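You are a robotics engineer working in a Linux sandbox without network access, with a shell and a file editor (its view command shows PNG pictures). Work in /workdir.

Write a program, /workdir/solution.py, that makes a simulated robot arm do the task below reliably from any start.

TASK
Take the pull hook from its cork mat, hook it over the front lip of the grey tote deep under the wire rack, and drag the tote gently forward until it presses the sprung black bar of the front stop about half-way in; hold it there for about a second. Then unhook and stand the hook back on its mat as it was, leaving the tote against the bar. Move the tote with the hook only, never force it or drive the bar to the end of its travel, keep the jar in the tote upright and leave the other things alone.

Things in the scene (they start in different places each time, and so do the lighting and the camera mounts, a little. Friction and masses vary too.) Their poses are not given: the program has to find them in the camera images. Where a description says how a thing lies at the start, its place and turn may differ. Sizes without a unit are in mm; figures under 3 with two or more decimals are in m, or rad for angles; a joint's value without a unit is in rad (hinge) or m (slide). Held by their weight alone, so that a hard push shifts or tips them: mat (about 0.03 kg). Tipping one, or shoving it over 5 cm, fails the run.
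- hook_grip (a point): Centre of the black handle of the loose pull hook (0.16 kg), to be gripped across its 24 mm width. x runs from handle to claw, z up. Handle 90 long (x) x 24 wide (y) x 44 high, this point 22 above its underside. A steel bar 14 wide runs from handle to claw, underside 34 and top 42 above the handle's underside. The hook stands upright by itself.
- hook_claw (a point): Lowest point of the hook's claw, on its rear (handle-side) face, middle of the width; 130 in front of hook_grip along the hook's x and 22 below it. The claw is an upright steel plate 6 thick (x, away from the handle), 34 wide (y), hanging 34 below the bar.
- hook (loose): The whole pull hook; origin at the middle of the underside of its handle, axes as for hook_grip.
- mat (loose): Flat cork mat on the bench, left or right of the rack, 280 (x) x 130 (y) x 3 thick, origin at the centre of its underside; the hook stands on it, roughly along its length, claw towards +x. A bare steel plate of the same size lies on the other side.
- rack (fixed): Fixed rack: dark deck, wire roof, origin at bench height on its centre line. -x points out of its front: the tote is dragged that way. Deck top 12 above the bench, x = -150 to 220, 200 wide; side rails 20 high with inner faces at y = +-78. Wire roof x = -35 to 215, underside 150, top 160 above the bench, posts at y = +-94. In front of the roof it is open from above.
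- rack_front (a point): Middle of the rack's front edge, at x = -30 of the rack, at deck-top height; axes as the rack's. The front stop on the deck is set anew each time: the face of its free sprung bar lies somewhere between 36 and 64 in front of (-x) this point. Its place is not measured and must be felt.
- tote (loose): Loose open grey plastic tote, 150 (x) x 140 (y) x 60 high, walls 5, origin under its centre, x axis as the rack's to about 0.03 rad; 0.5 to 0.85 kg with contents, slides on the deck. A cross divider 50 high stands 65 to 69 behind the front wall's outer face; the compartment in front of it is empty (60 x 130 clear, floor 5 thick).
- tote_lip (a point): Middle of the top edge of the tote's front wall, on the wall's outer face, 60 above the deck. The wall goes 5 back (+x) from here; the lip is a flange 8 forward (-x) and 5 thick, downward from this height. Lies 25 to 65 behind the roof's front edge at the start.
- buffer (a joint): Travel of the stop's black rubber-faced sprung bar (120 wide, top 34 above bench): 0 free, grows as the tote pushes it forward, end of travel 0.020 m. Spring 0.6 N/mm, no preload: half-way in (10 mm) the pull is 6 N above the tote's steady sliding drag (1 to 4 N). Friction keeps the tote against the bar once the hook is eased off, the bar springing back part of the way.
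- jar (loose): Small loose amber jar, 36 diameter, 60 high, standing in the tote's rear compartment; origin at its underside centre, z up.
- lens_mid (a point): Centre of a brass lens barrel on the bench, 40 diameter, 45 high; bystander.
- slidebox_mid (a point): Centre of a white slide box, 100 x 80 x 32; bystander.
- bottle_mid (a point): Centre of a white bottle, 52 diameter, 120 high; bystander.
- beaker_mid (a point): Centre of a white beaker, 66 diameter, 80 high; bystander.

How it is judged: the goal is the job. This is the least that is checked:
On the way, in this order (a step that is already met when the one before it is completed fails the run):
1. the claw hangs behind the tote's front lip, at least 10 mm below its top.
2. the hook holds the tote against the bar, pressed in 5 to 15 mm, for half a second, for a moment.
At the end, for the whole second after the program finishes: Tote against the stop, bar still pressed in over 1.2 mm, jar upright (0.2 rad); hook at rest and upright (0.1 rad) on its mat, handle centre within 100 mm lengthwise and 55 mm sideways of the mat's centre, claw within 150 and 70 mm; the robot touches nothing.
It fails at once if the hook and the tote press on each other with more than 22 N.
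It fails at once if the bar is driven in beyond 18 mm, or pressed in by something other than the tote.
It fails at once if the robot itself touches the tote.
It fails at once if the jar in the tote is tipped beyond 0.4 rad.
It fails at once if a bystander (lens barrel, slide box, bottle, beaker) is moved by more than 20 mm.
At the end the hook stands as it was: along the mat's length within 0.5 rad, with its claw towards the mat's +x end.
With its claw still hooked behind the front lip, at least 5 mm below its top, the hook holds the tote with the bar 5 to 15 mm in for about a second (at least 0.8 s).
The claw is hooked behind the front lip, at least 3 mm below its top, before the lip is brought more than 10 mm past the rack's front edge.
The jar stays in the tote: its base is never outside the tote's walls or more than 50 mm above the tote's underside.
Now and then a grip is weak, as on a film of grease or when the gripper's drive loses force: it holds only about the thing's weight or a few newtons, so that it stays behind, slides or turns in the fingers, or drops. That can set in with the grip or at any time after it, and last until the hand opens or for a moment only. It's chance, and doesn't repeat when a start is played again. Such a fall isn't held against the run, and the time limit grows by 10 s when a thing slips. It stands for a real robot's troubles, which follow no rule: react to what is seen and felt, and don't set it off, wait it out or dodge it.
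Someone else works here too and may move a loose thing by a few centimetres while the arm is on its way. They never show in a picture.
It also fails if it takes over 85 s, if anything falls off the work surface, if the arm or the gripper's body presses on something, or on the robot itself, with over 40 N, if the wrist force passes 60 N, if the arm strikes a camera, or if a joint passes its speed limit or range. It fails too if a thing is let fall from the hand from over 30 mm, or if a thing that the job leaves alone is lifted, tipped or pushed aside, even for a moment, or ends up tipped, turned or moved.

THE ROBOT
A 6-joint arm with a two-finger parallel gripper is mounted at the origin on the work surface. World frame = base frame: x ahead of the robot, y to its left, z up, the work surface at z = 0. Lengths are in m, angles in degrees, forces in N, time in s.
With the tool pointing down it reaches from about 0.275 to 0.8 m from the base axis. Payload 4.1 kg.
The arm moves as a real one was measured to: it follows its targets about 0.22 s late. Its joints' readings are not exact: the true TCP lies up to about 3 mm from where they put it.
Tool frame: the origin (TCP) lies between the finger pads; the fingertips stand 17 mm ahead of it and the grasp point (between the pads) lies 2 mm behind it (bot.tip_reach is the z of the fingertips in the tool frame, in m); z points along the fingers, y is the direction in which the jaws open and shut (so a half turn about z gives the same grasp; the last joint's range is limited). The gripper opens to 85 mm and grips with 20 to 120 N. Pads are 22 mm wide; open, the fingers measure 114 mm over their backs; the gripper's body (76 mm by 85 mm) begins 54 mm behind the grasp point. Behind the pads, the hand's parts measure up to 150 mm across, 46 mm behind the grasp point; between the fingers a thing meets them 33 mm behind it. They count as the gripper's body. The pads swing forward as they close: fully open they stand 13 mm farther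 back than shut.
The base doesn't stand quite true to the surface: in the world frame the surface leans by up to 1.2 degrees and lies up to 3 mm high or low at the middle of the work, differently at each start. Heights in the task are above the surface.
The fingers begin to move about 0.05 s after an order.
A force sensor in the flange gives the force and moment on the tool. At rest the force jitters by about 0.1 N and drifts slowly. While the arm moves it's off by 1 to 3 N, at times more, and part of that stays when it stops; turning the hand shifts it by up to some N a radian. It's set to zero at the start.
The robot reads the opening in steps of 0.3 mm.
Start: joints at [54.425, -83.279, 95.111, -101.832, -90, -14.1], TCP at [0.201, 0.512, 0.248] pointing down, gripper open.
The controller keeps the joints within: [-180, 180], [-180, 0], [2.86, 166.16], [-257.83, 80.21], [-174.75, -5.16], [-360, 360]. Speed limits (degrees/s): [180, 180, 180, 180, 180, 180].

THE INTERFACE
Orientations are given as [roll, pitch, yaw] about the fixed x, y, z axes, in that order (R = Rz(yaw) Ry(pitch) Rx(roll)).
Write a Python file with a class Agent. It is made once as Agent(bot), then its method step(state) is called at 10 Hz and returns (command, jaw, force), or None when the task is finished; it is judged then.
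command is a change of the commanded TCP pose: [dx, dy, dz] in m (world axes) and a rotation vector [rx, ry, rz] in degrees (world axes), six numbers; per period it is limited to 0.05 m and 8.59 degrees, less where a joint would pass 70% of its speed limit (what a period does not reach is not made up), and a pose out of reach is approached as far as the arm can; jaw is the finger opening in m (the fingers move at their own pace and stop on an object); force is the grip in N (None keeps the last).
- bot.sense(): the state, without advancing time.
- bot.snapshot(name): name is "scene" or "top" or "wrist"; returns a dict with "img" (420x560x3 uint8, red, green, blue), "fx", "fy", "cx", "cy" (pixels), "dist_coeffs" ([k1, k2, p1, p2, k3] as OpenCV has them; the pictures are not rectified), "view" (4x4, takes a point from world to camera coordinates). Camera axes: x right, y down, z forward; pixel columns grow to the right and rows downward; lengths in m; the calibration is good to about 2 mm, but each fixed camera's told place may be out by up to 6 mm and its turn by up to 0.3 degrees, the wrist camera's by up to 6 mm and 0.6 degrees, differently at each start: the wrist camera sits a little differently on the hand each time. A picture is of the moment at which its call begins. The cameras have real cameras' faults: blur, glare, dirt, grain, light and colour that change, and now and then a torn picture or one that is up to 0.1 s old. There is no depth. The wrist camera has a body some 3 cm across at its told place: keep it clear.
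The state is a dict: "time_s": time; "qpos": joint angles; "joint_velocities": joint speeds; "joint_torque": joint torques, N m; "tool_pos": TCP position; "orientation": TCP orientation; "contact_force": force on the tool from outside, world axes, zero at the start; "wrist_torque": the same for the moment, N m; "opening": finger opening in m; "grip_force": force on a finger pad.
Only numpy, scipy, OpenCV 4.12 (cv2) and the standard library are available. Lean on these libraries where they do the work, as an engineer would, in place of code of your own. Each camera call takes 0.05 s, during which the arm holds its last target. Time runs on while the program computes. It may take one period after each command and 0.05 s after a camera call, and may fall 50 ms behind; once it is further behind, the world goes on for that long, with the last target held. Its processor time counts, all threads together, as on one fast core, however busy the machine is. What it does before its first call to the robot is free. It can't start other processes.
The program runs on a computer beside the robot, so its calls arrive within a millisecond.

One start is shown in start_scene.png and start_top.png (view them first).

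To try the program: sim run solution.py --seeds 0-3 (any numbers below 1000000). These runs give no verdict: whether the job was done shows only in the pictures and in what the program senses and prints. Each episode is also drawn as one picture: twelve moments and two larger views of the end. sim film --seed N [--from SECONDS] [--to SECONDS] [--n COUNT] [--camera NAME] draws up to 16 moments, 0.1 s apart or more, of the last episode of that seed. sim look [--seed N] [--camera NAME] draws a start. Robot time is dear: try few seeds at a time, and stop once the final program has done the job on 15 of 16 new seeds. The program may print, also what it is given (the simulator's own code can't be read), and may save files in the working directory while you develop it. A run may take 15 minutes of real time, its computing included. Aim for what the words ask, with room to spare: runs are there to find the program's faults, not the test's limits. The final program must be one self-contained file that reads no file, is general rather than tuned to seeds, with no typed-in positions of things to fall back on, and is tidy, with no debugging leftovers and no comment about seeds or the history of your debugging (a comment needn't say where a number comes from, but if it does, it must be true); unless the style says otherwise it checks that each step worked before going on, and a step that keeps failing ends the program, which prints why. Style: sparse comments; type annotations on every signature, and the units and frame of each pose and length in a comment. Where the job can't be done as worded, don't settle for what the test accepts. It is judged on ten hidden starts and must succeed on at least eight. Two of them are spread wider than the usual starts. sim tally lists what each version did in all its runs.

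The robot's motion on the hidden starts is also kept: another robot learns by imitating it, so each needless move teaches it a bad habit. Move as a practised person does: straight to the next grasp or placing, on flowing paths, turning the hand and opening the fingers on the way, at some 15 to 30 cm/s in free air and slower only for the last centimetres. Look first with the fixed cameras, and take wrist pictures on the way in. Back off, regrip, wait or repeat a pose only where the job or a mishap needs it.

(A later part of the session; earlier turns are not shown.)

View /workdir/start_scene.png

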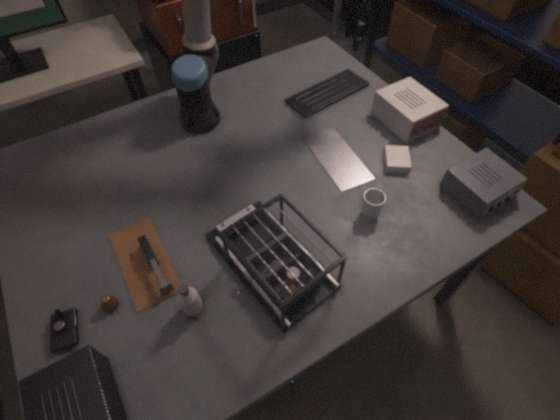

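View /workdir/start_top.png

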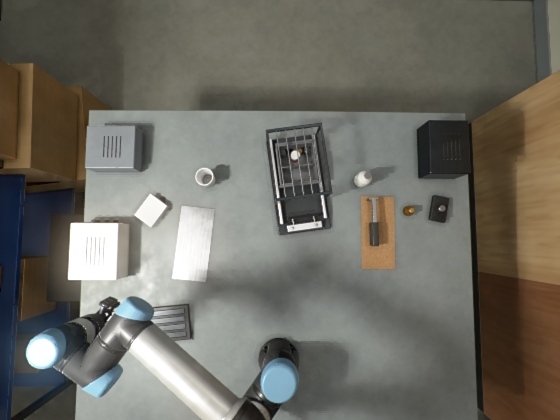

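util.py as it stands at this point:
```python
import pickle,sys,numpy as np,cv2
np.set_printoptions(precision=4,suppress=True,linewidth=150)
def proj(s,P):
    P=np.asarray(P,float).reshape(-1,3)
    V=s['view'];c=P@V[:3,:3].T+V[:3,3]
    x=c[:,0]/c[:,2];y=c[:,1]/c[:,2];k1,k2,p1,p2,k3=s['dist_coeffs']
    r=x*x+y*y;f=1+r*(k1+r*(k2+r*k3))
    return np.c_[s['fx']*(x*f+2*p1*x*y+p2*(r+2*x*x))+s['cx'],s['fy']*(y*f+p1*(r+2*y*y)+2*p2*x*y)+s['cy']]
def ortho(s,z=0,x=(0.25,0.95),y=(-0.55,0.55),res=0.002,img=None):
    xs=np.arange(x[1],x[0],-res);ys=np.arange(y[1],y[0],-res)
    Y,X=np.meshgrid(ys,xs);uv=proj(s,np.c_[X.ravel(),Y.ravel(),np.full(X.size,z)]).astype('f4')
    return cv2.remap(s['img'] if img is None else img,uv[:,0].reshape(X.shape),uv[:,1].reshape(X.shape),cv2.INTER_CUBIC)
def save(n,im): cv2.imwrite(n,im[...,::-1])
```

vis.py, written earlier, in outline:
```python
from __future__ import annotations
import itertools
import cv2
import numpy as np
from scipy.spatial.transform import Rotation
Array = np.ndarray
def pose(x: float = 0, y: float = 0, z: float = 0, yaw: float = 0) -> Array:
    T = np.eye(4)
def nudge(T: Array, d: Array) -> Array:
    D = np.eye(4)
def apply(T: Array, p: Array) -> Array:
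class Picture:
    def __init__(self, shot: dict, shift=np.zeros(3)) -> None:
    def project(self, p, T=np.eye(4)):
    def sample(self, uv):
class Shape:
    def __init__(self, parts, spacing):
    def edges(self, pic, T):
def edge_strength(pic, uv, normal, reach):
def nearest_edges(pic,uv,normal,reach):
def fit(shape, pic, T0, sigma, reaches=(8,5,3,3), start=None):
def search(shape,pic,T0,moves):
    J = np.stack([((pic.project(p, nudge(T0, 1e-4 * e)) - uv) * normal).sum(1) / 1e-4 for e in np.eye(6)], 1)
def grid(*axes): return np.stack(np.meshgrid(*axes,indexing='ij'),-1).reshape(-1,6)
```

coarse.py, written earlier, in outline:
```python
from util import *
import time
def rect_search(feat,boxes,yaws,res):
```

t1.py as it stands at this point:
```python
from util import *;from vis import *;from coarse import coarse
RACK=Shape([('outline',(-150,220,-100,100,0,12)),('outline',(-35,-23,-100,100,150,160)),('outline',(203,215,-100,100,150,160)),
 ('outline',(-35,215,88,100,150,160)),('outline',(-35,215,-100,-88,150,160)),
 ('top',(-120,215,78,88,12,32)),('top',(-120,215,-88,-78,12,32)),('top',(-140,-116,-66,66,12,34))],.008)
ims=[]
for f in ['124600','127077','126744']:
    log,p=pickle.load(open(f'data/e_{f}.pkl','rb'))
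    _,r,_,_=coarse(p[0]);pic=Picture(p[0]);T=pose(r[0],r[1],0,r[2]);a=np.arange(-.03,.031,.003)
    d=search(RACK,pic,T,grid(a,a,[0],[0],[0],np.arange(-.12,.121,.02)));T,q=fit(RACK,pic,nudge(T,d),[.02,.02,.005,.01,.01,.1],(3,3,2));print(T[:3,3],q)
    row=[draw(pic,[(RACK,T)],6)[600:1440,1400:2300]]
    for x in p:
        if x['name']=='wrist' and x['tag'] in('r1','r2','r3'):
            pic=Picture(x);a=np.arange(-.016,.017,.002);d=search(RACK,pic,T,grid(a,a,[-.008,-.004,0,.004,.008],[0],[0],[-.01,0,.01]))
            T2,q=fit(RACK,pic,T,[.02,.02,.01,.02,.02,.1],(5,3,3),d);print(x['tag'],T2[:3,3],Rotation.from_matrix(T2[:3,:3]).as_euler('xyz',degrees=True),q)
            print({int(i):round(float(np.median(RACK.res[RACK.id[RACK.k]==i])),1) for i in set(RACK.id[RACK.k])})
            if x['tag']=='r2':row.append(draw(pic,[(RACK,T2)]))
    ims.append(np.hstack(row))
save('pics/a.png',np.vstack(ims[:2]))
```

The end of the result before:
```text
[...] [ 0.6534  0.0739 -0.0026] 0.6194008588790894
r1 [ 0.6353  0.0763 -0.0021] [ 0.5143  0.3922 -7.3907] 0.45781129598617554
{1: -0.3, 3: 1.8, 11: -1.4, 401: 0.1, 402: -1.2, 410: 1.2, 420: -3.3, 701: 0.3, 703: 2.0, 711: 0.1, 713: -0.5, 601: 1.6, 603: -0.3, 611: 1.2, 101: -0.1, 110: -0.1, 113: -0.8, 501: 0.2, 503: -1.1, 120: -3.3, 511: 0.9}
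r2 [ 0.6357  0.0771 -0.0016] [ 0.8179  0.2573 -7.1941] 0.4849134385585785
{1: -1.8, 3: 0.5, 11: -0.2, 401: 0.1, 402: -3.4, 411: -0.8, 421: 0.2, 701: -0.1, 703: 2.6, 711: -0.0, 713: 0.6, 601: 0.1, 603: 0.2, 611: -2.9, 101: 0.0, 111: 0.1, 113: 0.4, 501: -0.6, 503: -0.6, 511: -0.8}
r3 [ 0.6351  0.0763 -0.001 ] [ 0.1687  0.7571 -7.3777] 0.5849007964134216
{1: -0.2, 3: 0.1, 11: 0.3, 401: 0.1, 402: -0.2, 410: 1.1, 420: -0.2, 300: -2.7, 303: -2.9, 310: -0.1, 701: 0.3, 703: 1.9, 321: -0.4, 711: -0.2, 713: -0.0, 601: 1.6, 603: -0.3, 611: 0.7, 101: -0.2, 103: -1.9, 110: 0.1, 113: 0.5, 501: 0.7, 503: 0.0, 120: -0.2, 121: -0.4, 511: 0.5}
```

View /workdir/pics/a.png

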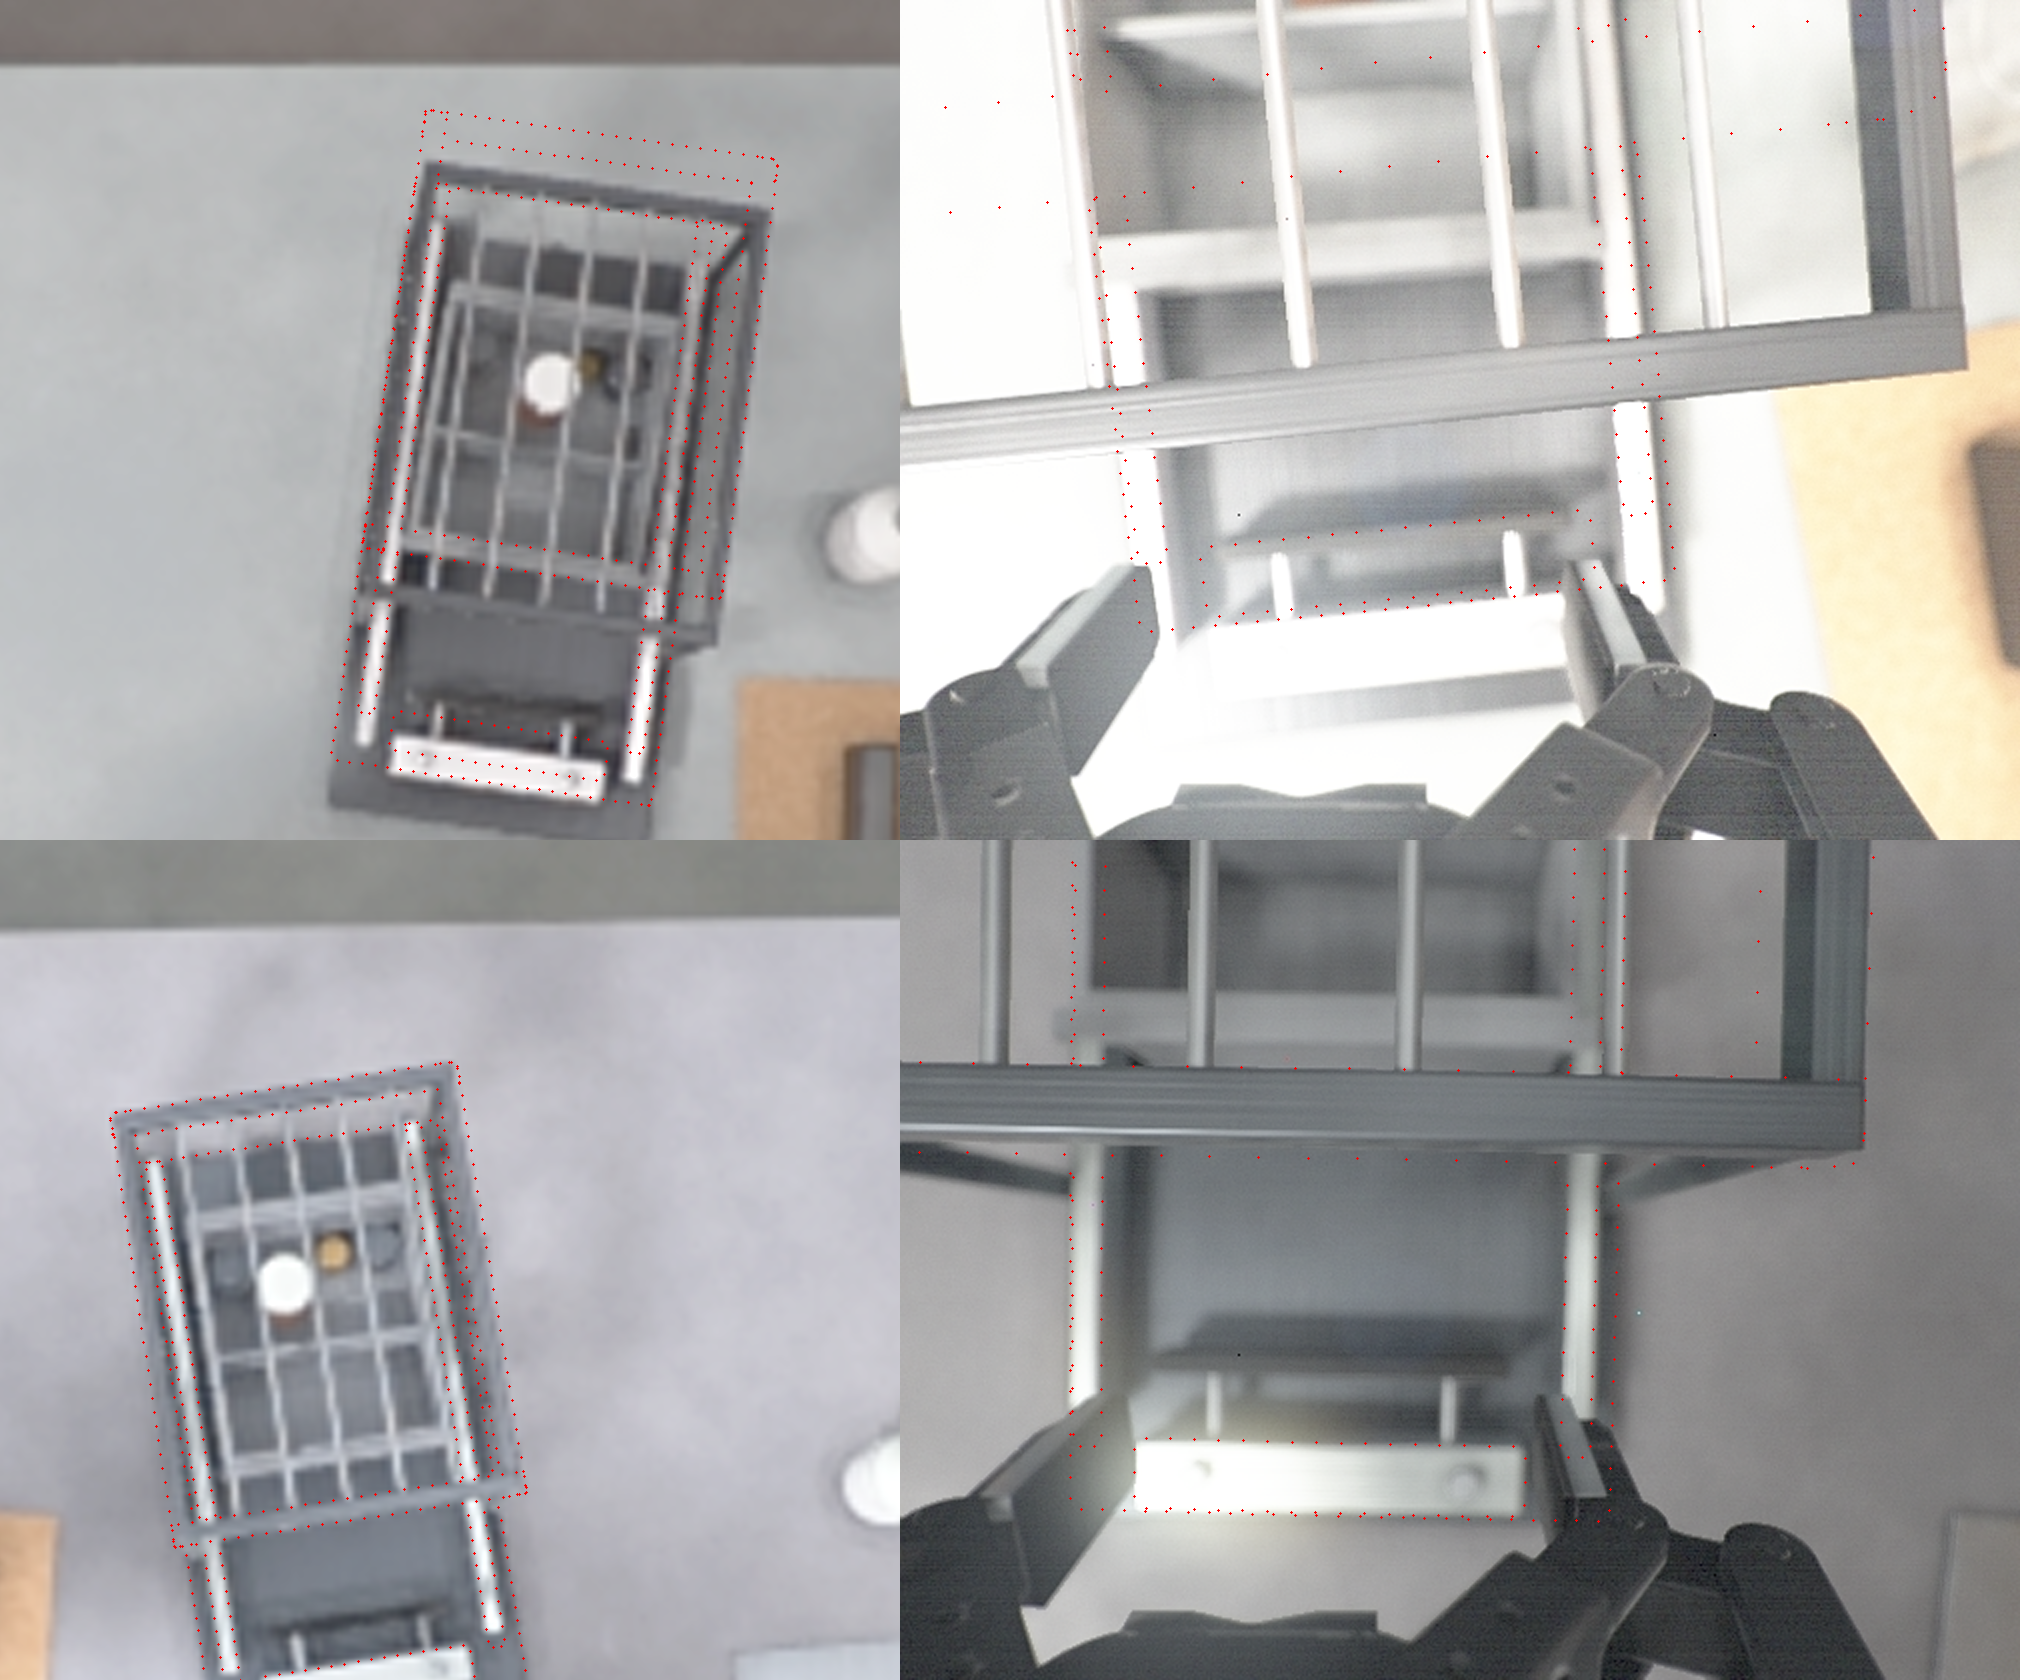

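```bash
cd /workdir; cat > t2.py <<'E'
from util import *;from vis import *;from coarse import coarse
def mk(fw=10,sw=10,ro=88,rz=32,rx=-120,ry=100):
  return Shape([('outline',(-150,220,-100,100,0,12)),('outline',(-35,-35+fw,-ry,ry,150,160)),('outline',(215-fw,215,-ry,ry,150,160)),
 ('outline',(-35,215,ry-sw,ry,150,160)),('outline',(-35,215,-ry,-ry+sw,150,160)),
 ('top',(rx,215,78,ro,12,rz)),('top',(rx,215,-ro,-78,12,rz))],.008)
RACK=mk()
def ro(pic,T,z,x=(-.17,.12),y=(-.125,.125),res=.0005):
    xs=np.arange(x[1],x[0],-res);ys=np.arange(y[1],y[0],-res);Y,X=np.meshgrid(ys,xs)
    uv=pic.project(np.stack([X,Y,X*0+z],-1),T).astype('f4');im=cv2.remap((255*(pic.rgb/255)**.8).astype('u1'),uv,None,cv2.INTER_CUBIC)
    for v in np.arange(-.16,.121,.02):
        r=int(round((x[1]-v)/res));im[r:r+1,::4]=(255,0,0);cv2.putText(im,str(round(v*1000)),(0,r),0,.4,(255,0,0))
    for v in np.arange(-.12,.121,.02):
        r=int(round((y[1]-v)/res));im[::4,r]=(255,0,0)
    return im
if __name__=='__main__':
 ims=[]
 for f in ['124600','127077','126744']:
    log,p=pickle.load(open(f'data/e_{f}.pkl','rb'))
    _,r,_,_=coarse(p[0]);pic=Picture(p[0]);T=pose(r[0],r[1],0,r[2]);a=np.arange(-.03,.031,.003)
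    d=search(RACK,pic,T,grid(np.arange(-.07,.03,.003),a,[0],[0],[0],np.arange(-.12,.121,.02)));T,q=fit(RACK,pic,nudge(T,d),[.02,.02,.005,.01,.01,.1],(3,3,2));print(T[:3,3],q)
    row=[]
    for x in p:
        if x['name']=='wrist' and x['tag'] in('r1','r2','r3'):
            pic=Picture(x);a=np.arange(-.016,.017,.002);d=search(RACK,pic,T,grid(a,a,[-.008,-.004,0,.004,.008],[0],[0],[-.01,0,.01]))
            T2,q=fit(RACK,pic,T,[.02,.02,.01,.02,.02,.1],(5,3,3),d);print(x['tag'],T2[:3,3],Rotation.from_matrix(T2[:3,:3]).as_euler('xyz',degrees=True),q)
            row.append(ro(pic,T2,.033))
            if x['tag']=='r3':row.append(ro(pic,T2,.16))
    ims.append(np.hstack(row))
 save('pics/a.png',np.vstack(ims))
E
python3 t2.py
```

View /workdir/pics/a.png

```text
[ 0.6082 -0.1473  0.0025] 0.9112081527709961
r1 [ 0.6014 -0.1474  0.0025] [ 0.5188  0.2077 -8.2356] 0.5877456068992615
r2 [ 0.6016 -0.1491  0.0014] [ 0.3663  0.096  -8.4009] 0.4475367069244385
r3 [ 0.6006 -0.1469  0.0015] [ 0.1812  0.1894 -8.1393] 0.6489627361297607
[ 0.5721 -0.02   -0.    ] 0.7578696012496948
r1 [ 0.5816 -0.0218  0.0005] [0.1674 0.106  8.0119] 0.6096294522285461
r2 [ 0.5767 -0.0228  0.0001] [-0.2982  0.3932  7.8216] 0.4843383729457855
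r3 [ 0.5792 -0.0209 -0.0041] [ 0.4686 -0.3835  7.4104] 0.5721936225891113
[0.6359 0.0762 0.0018] 0.8023509979248047
r1 [ 0.6268  0.0774 -0.0021] [ 0.5718  0.1469 -7.4059] 0.5578196048736572
r2 [ 0.6274  0.0781 -0.0014] [ 0.5493 -0.4015 -7.2605] 0.4619865119457245
r3 [ 0.6263  0.0777 -0.0021] [ 0.3379  0.143  -7.4871] 0.6741694211959839
```

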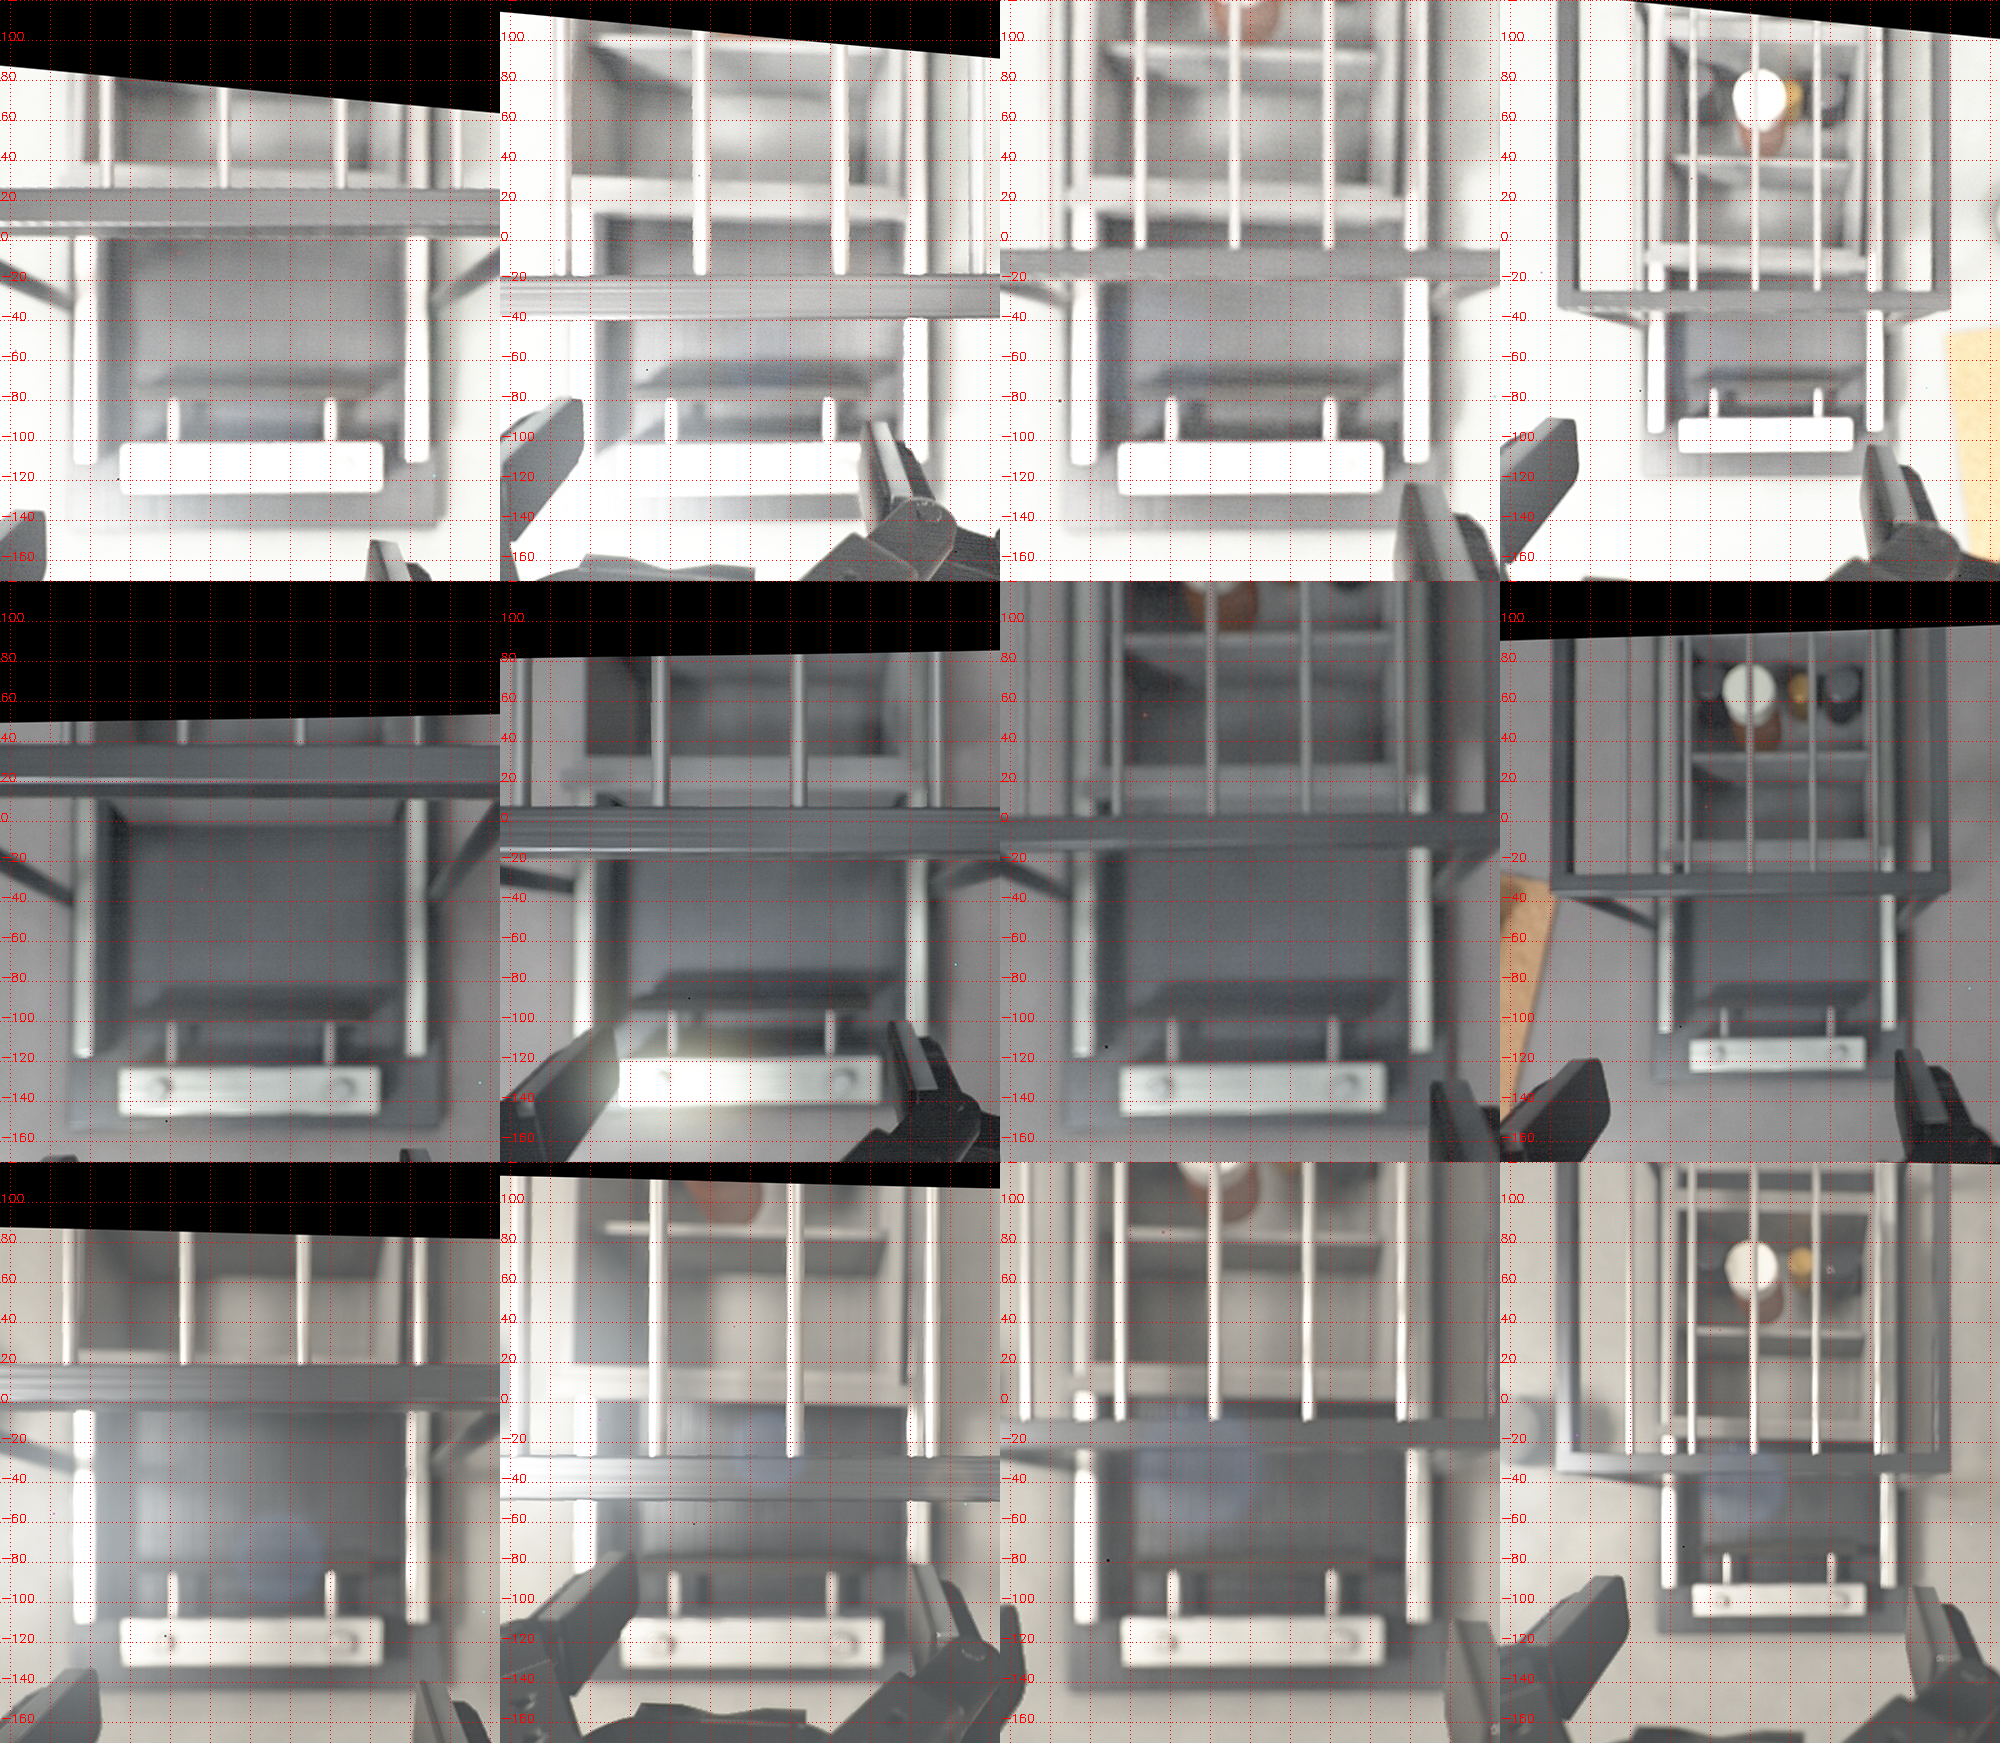

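```bash
cd /workdir; cat > t3.py <<'E'
from util import *;from vis import *;from coarse import coarse;from t2 import ro
def mk(fw=8,sw=8,ro=88,rz=32,rx=-112,ry=98,wy=31,wz=156,wr=1.8,z0=150,z1=160,x0=-35):
  return Shape([('outline',(-150,220,-100,100,0,12)),('outline',(x0,x0+fw,-ry,ry,z0,z1)),('outline',(215-fw,215,-ry,ry,z0,z1)),
 ('outline',(x0+1,214,ry-sw,ry,z0,z1)),('outline',(x0+1,214,-ry,-ry+sw,z0,z1)),
 ('top',(rx,215,78,ro,12,rz)),('top',(rx,215,-ro,-78,12,rz))]+[('top',(-30,210,k*wy-wr,k*wy+wr,wz-1,wz)) for k in range(-2,3)]
 +[('outline',(x0,x0+8,k*94-4,k*94+4,12,150)) for k in(-1,1)],.008)
R0=mk();V=[]
for f in ['124600','127077','126744']:
    log,p=pickle.load(open(f'data/e_{f}.pkl','rb'))
    _,r,_,_=coarse(p[0]);pic=Picture(p[0]);T=pose(r[0],r[1],0,r[2]);a=np.arange(-.03,.031,.003)
    d=search(R0,pic,T,grid(np.arange(-.07,.03,.003),a,[0],[0],[0],np.arange(-.12,.121,.02)));T,q=fit(R0,pic,nudge(T,d),[.02,.02,.005,.01,.01,.1],(3,3,2))
    V.append([pic,T])
    for x in p:
        if x['name']=='wrist' and x['tag'] in('r1','r2','r3'):
            pic=Picture(x);a=np.arange(-.016,.017,.001);d=search(R0,pic,T,grid(a,a,[-.008,-.004,0,.004,.008],[0],[0],[-.01,0,.01]))
            V.append([pic,fit(R0,pic,T,[.02,.02,.01,.02,.02,.1],(5,3,3),d)[0]])
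def sc(P,upd=False):
    S=mk(**P);t=0
    for v in V:
        T,q=fit(S,v[0],v[1],[.02,.02,.01,.01,.01,.1],(3,3));t+=np.mean(S.w*np.exp(-.5*(S.res/1.)**2))
        if upd:v[1]=T;print(T[:3,3],Rotation.from_matrix(T[:3,:3]).as_euler('xyz',degrees=True),round(q,2))
    return t/len(V)
P=dict(fw=8,sw=8,ro=88,rz=32,rx=-112,ry=98,wy=31,wz=156,wr=1.8,z0=150,z1=160,x0=-35);b=sc(P)
for it in range(3):
  for k in P:
    st={'wr':.3,'wy':.3}.get(k,1)
    for dl in(2,-2,1,-1):
        Q={**P,k:P[k]+dl*st};s=sc(Q)
        if s>b:b=s;P=Q
  print(P,b)
sc(P,True)
S=mk(**P)
save('pics/a.png',np.vstack([np.hstack([draw(V[i][0],[(S,V[i][1])]) for i in r]) for r in([2,3],[5,10])]))
E
python3 t3.py
```

View /workdir/pics/a.png

```text
{'fw': 9, 'sw': 7, 'ro': 88, 'rz': 31, 'rx': -112, 'ry': 98, 'wy': 31.6, 'wz': 156, 'wr': 1.5, 'z0': 150, 'z1': 159, 'x0': -35} 0.600112422847362
{'fw': 9, 'sw': 7, 'ro': 89, 'rz': 29, 'rx': -111, 'ry': 99, 'wy': 31.6, 'wz': 156, 'wr': 1.5, 'z0': 148, 'z1': 159, 'x0': -35} 0.6273852240205448
{'fw': 9, 'sw': 7, 'ro': 89, 'rz': 30, 'rx': -111, 'ry': 99, 'wy': 31.6, 'wz': 156, 'wr': 1.5, 'z0': 148, 'z1': 159, 'x0': -35} 0.6280185106656703
[ 0.6082 -0.1474  0.0028] [-0.3118  0.3818 -8.721 ] 0.76
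[ 0.602  -0.1478  0.003 ] [-0.0729  0.4005 -8.4833] 0.58
[ 0.6033 -0.1485  0.0054] [ 0.0349 -0.2911 -8.1311] 0.35
[ 0.601  -0.147   0.0017] [ 0.873   0.4902 -8.0724] 0.79
[ 0.5739 -0.0198 -0.0053] [-1.1709  0.1397  7.5619] 0.71
[ 0.5774 -0.0221  0.0014] [0.0929 0.3647 7.7112] 0.6
[ 0.5768 -0.0226  0.0017] [-0.0547  0.3033  7.9119] 0.53
[ 0.5736 -0.0223 -0.0008] [0.0463 1.6499 7.8264] 0.77
[0.6356 0.0767 0.0036] [ 1.6397  0.0407 -7.2362] 0.78
[ 0.6274  0.0775 -0.    ] [ 0.7625  0.1309 -7.1886] 0.66
[0.6283 0.0771 0.0008] [ 0.4274 -0.3803 -7.4434] 0.63
[ 0.6267  0.0775 -0.002 ] [ 0.5433  0.3211 -7.5194] 0.87
```

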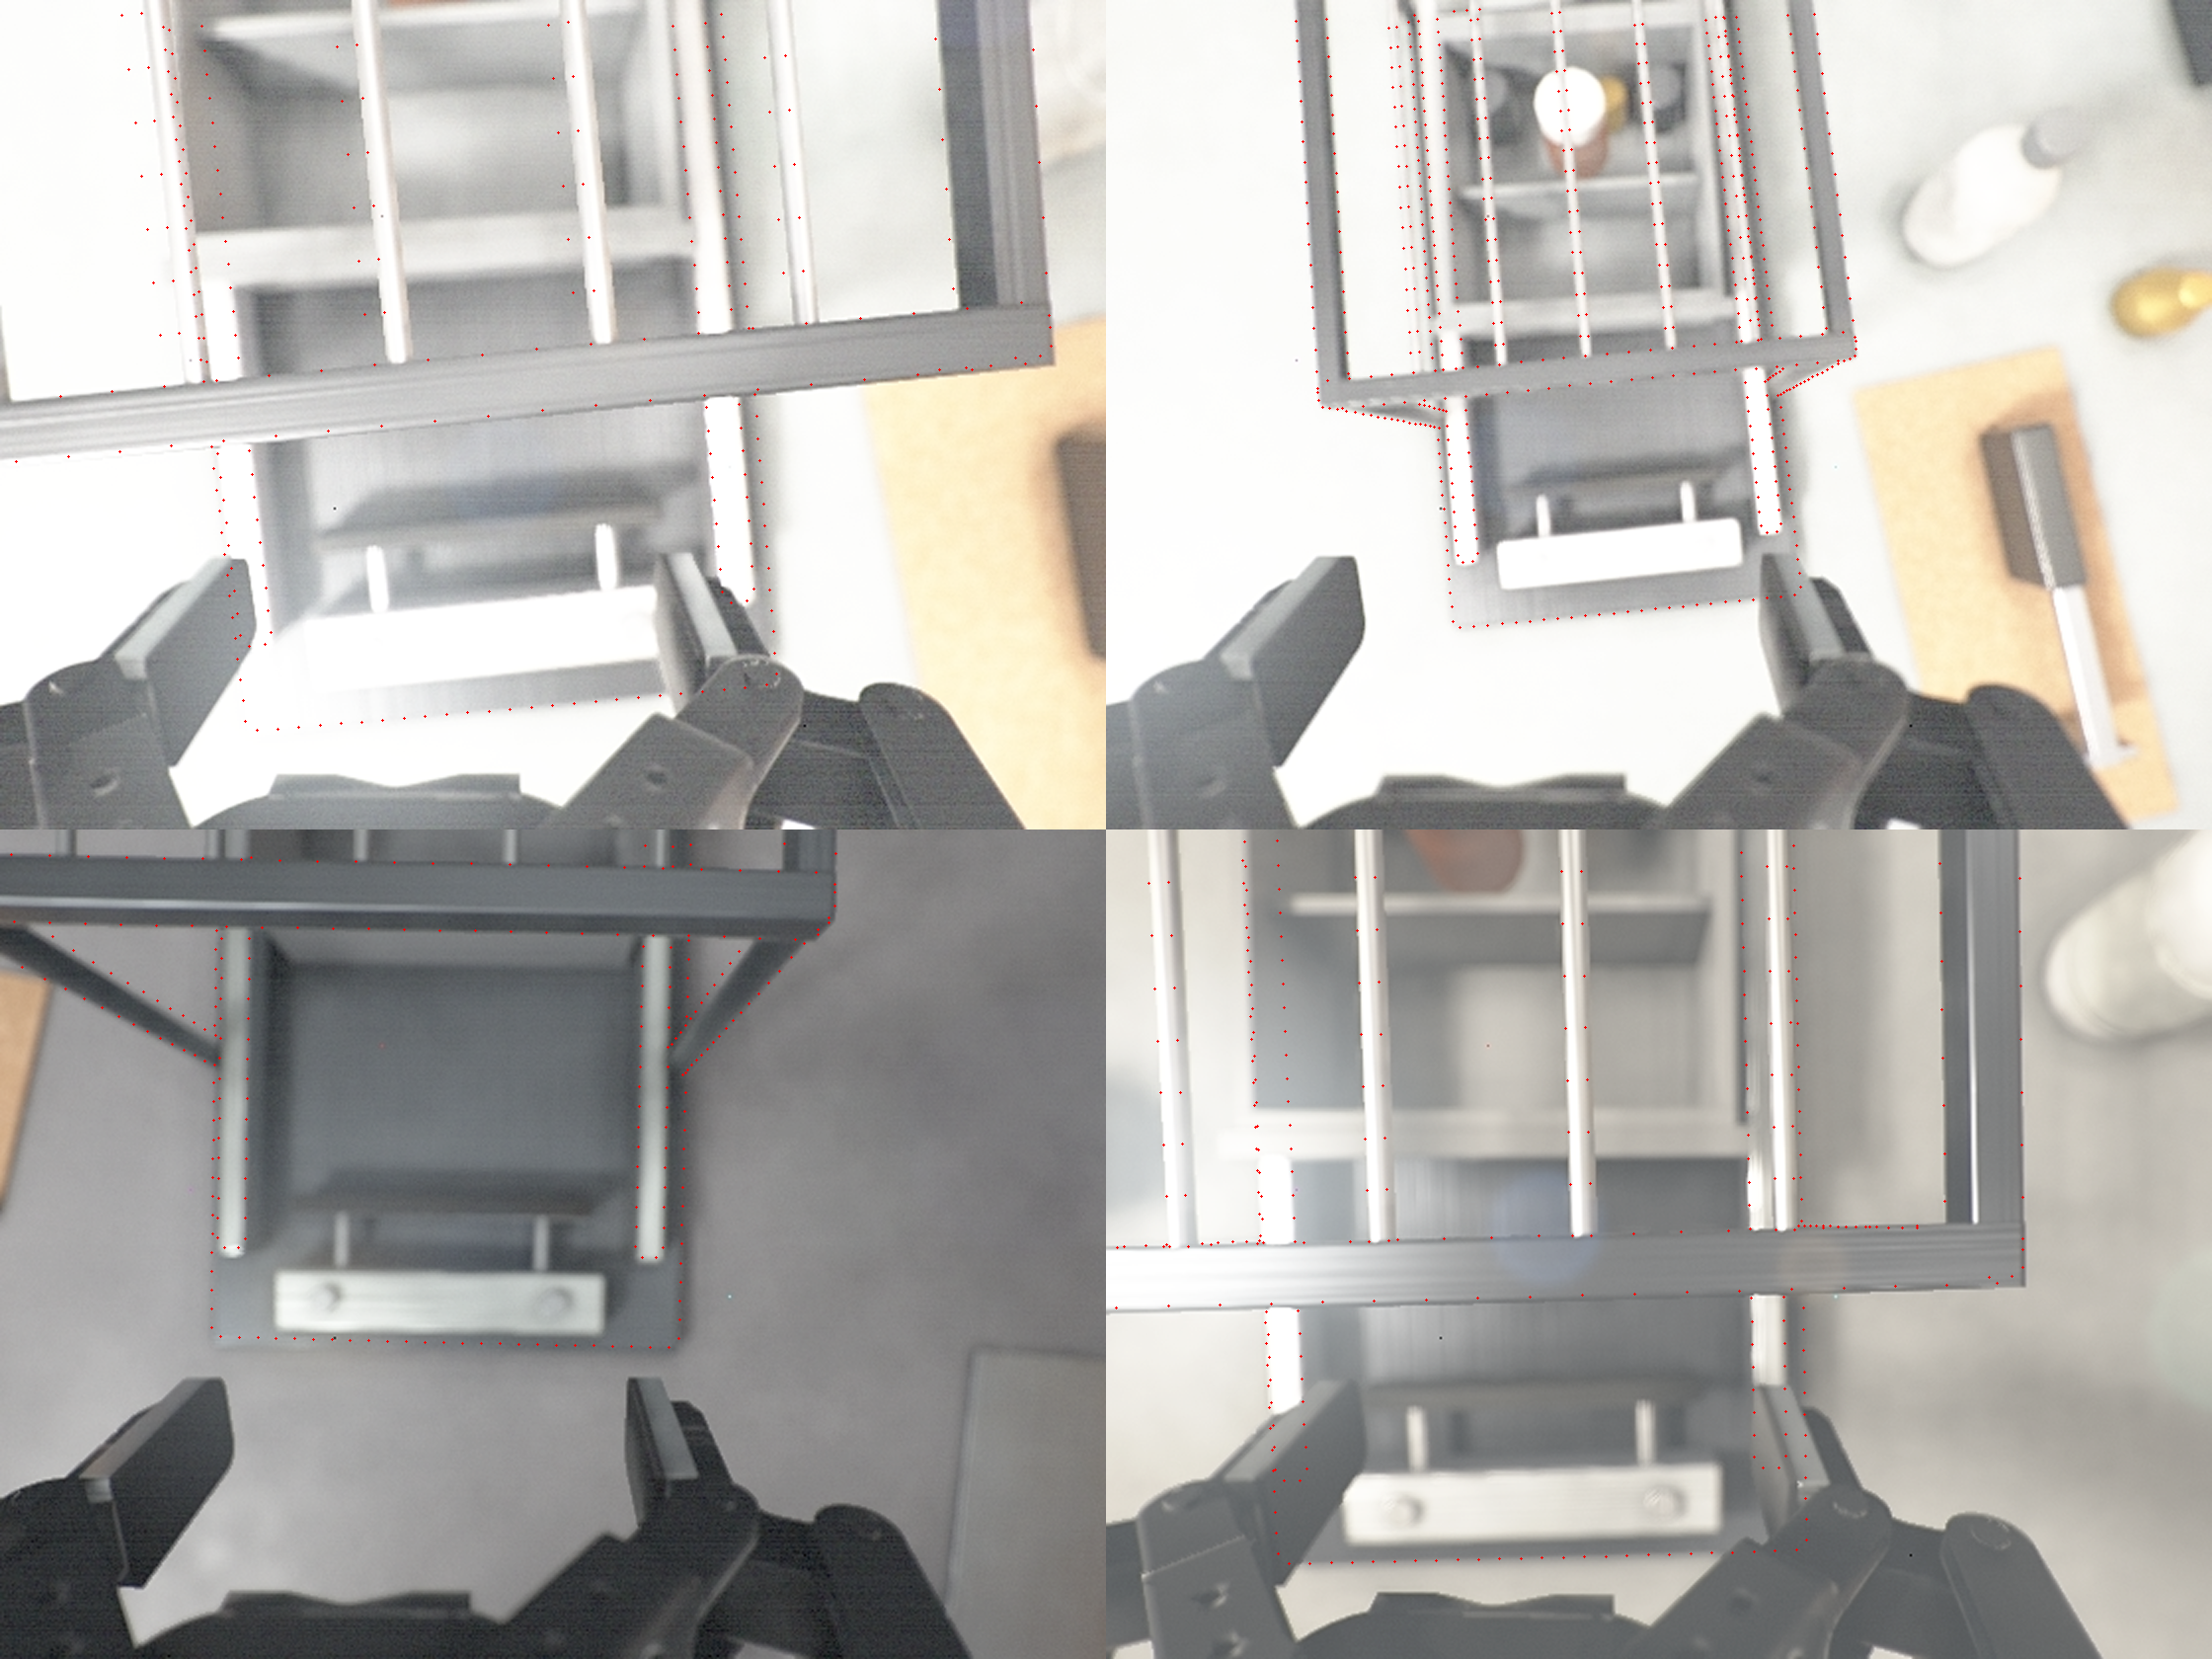

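```bash
cd /workdir; cat > t4.py <<'E'
from util import *;from vis import *
def tool(st):
    T=np.eye(4);T[:3,:3]=Rotation.from_euler('xyz',st['orientation'],degrees=True).as_matrix();T[:3,3]=st['tool_pos'];return T
def mk(w=7.5,t=6.5,z1=4,z0=-33,h=42.7): return Shape([('outline',(-w,w,h,h+t,z0,z1)),('outline',(-w,w,-h-t,-h,z0,z1))],.002)
V=[]
for i in range(14):
    d=pickle.load(open('data/p_%03d.pkl'%i,'rb'));V.append((Picture(d['wrist'][0]),tool(d['st'])))
a=np.arange(-.009,.0091,.001);G=grid(a,a,a[::2],[0],[0],[0])
def run(P,pr=False):
    S=mk(**P);t=0;ds=[];ims=[]
    for pic,T in V:
        pic.blind=np.zeros((420,560),'u1');pic.blind[345:]=1
        d=search(S,pic,T,G);T2,q=fit(S,pic,T,[.005,.005,.005,1e-4,1e-4,1e-4],(3,2),d);t+=np.mean(S.w*np.exp(-.5*(S.res/.7)**2));ds.append((np.linalg.inv(T)@T2)[:3,3])
        if pr:print(ds[-1]*1000,q);ims.append(draw(pic,[(S,T2)],3)[780:1180,150:1200])
    if pr:save('pics/a.png',np.vstack([np.hstack(ims[i:i+2]) for i in range(0,8,2)]))
    return t/14,np.mean(ds,0)*1000
P=dict(w=7.5,t=6.5,z1=4);b=run(P)[0]
for it in range(2):
  for k in ['w','t']:
    for dl in(2,-2,1,-1,.5,-.5):
        Q={**P,k:P[k]+dl};s=run(Q)[0]
        if s>b:b=s;P=Q
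  print(P,b)
print(run(P,True))
E
python3 t4.py
```

View /workdir/pics/a.png

```text
{'w': 7.5, 't': 8.0, 'z1': 4} 0.4892638383129559
{'w': 10.0, 't': 7.5, 'z1': 4} 0.6157598953541232
[-2.0803 -4.2765 -3.2715] 0.7330398559570312
[-2.6061  1.5829 -4.3323] 0.8364500999450684
[ 0.7408  0.0029 -4.8367] 0.7507239580154419
[-4.2451  0.2903 -1.1387] 0.6849786639213562
[ 1.2953 -0.1227  2.1448] 0.6796625256538391
[4.6228 0.9477 0.3352] 0.7209755778312683
[-0.1771 -1.8968 -3.2531] 0.7347264289855957
[ 0.2727  1.5296 -6.131 ] 0.7537950277328491
[ 0.1388  1.971  -3.5503] 0.7783916592597961
[-1.1649 -2.5365 -2.6969] 0.6655415296554565
[-4.3506  1.1693 -0.9108] 0.6833165287971497
[-3.0768 -3.9815  0.1359] 0.8184323310852051
[ 2.5232 -0.6643 -5.853 ] 0.6887086629867554
[ 0.2825  2.4422 -3.3873] 0.678722620010376
(np.float64(0.6157598953541232), array([-0.5589, -0.253 , -2.6247]))
```

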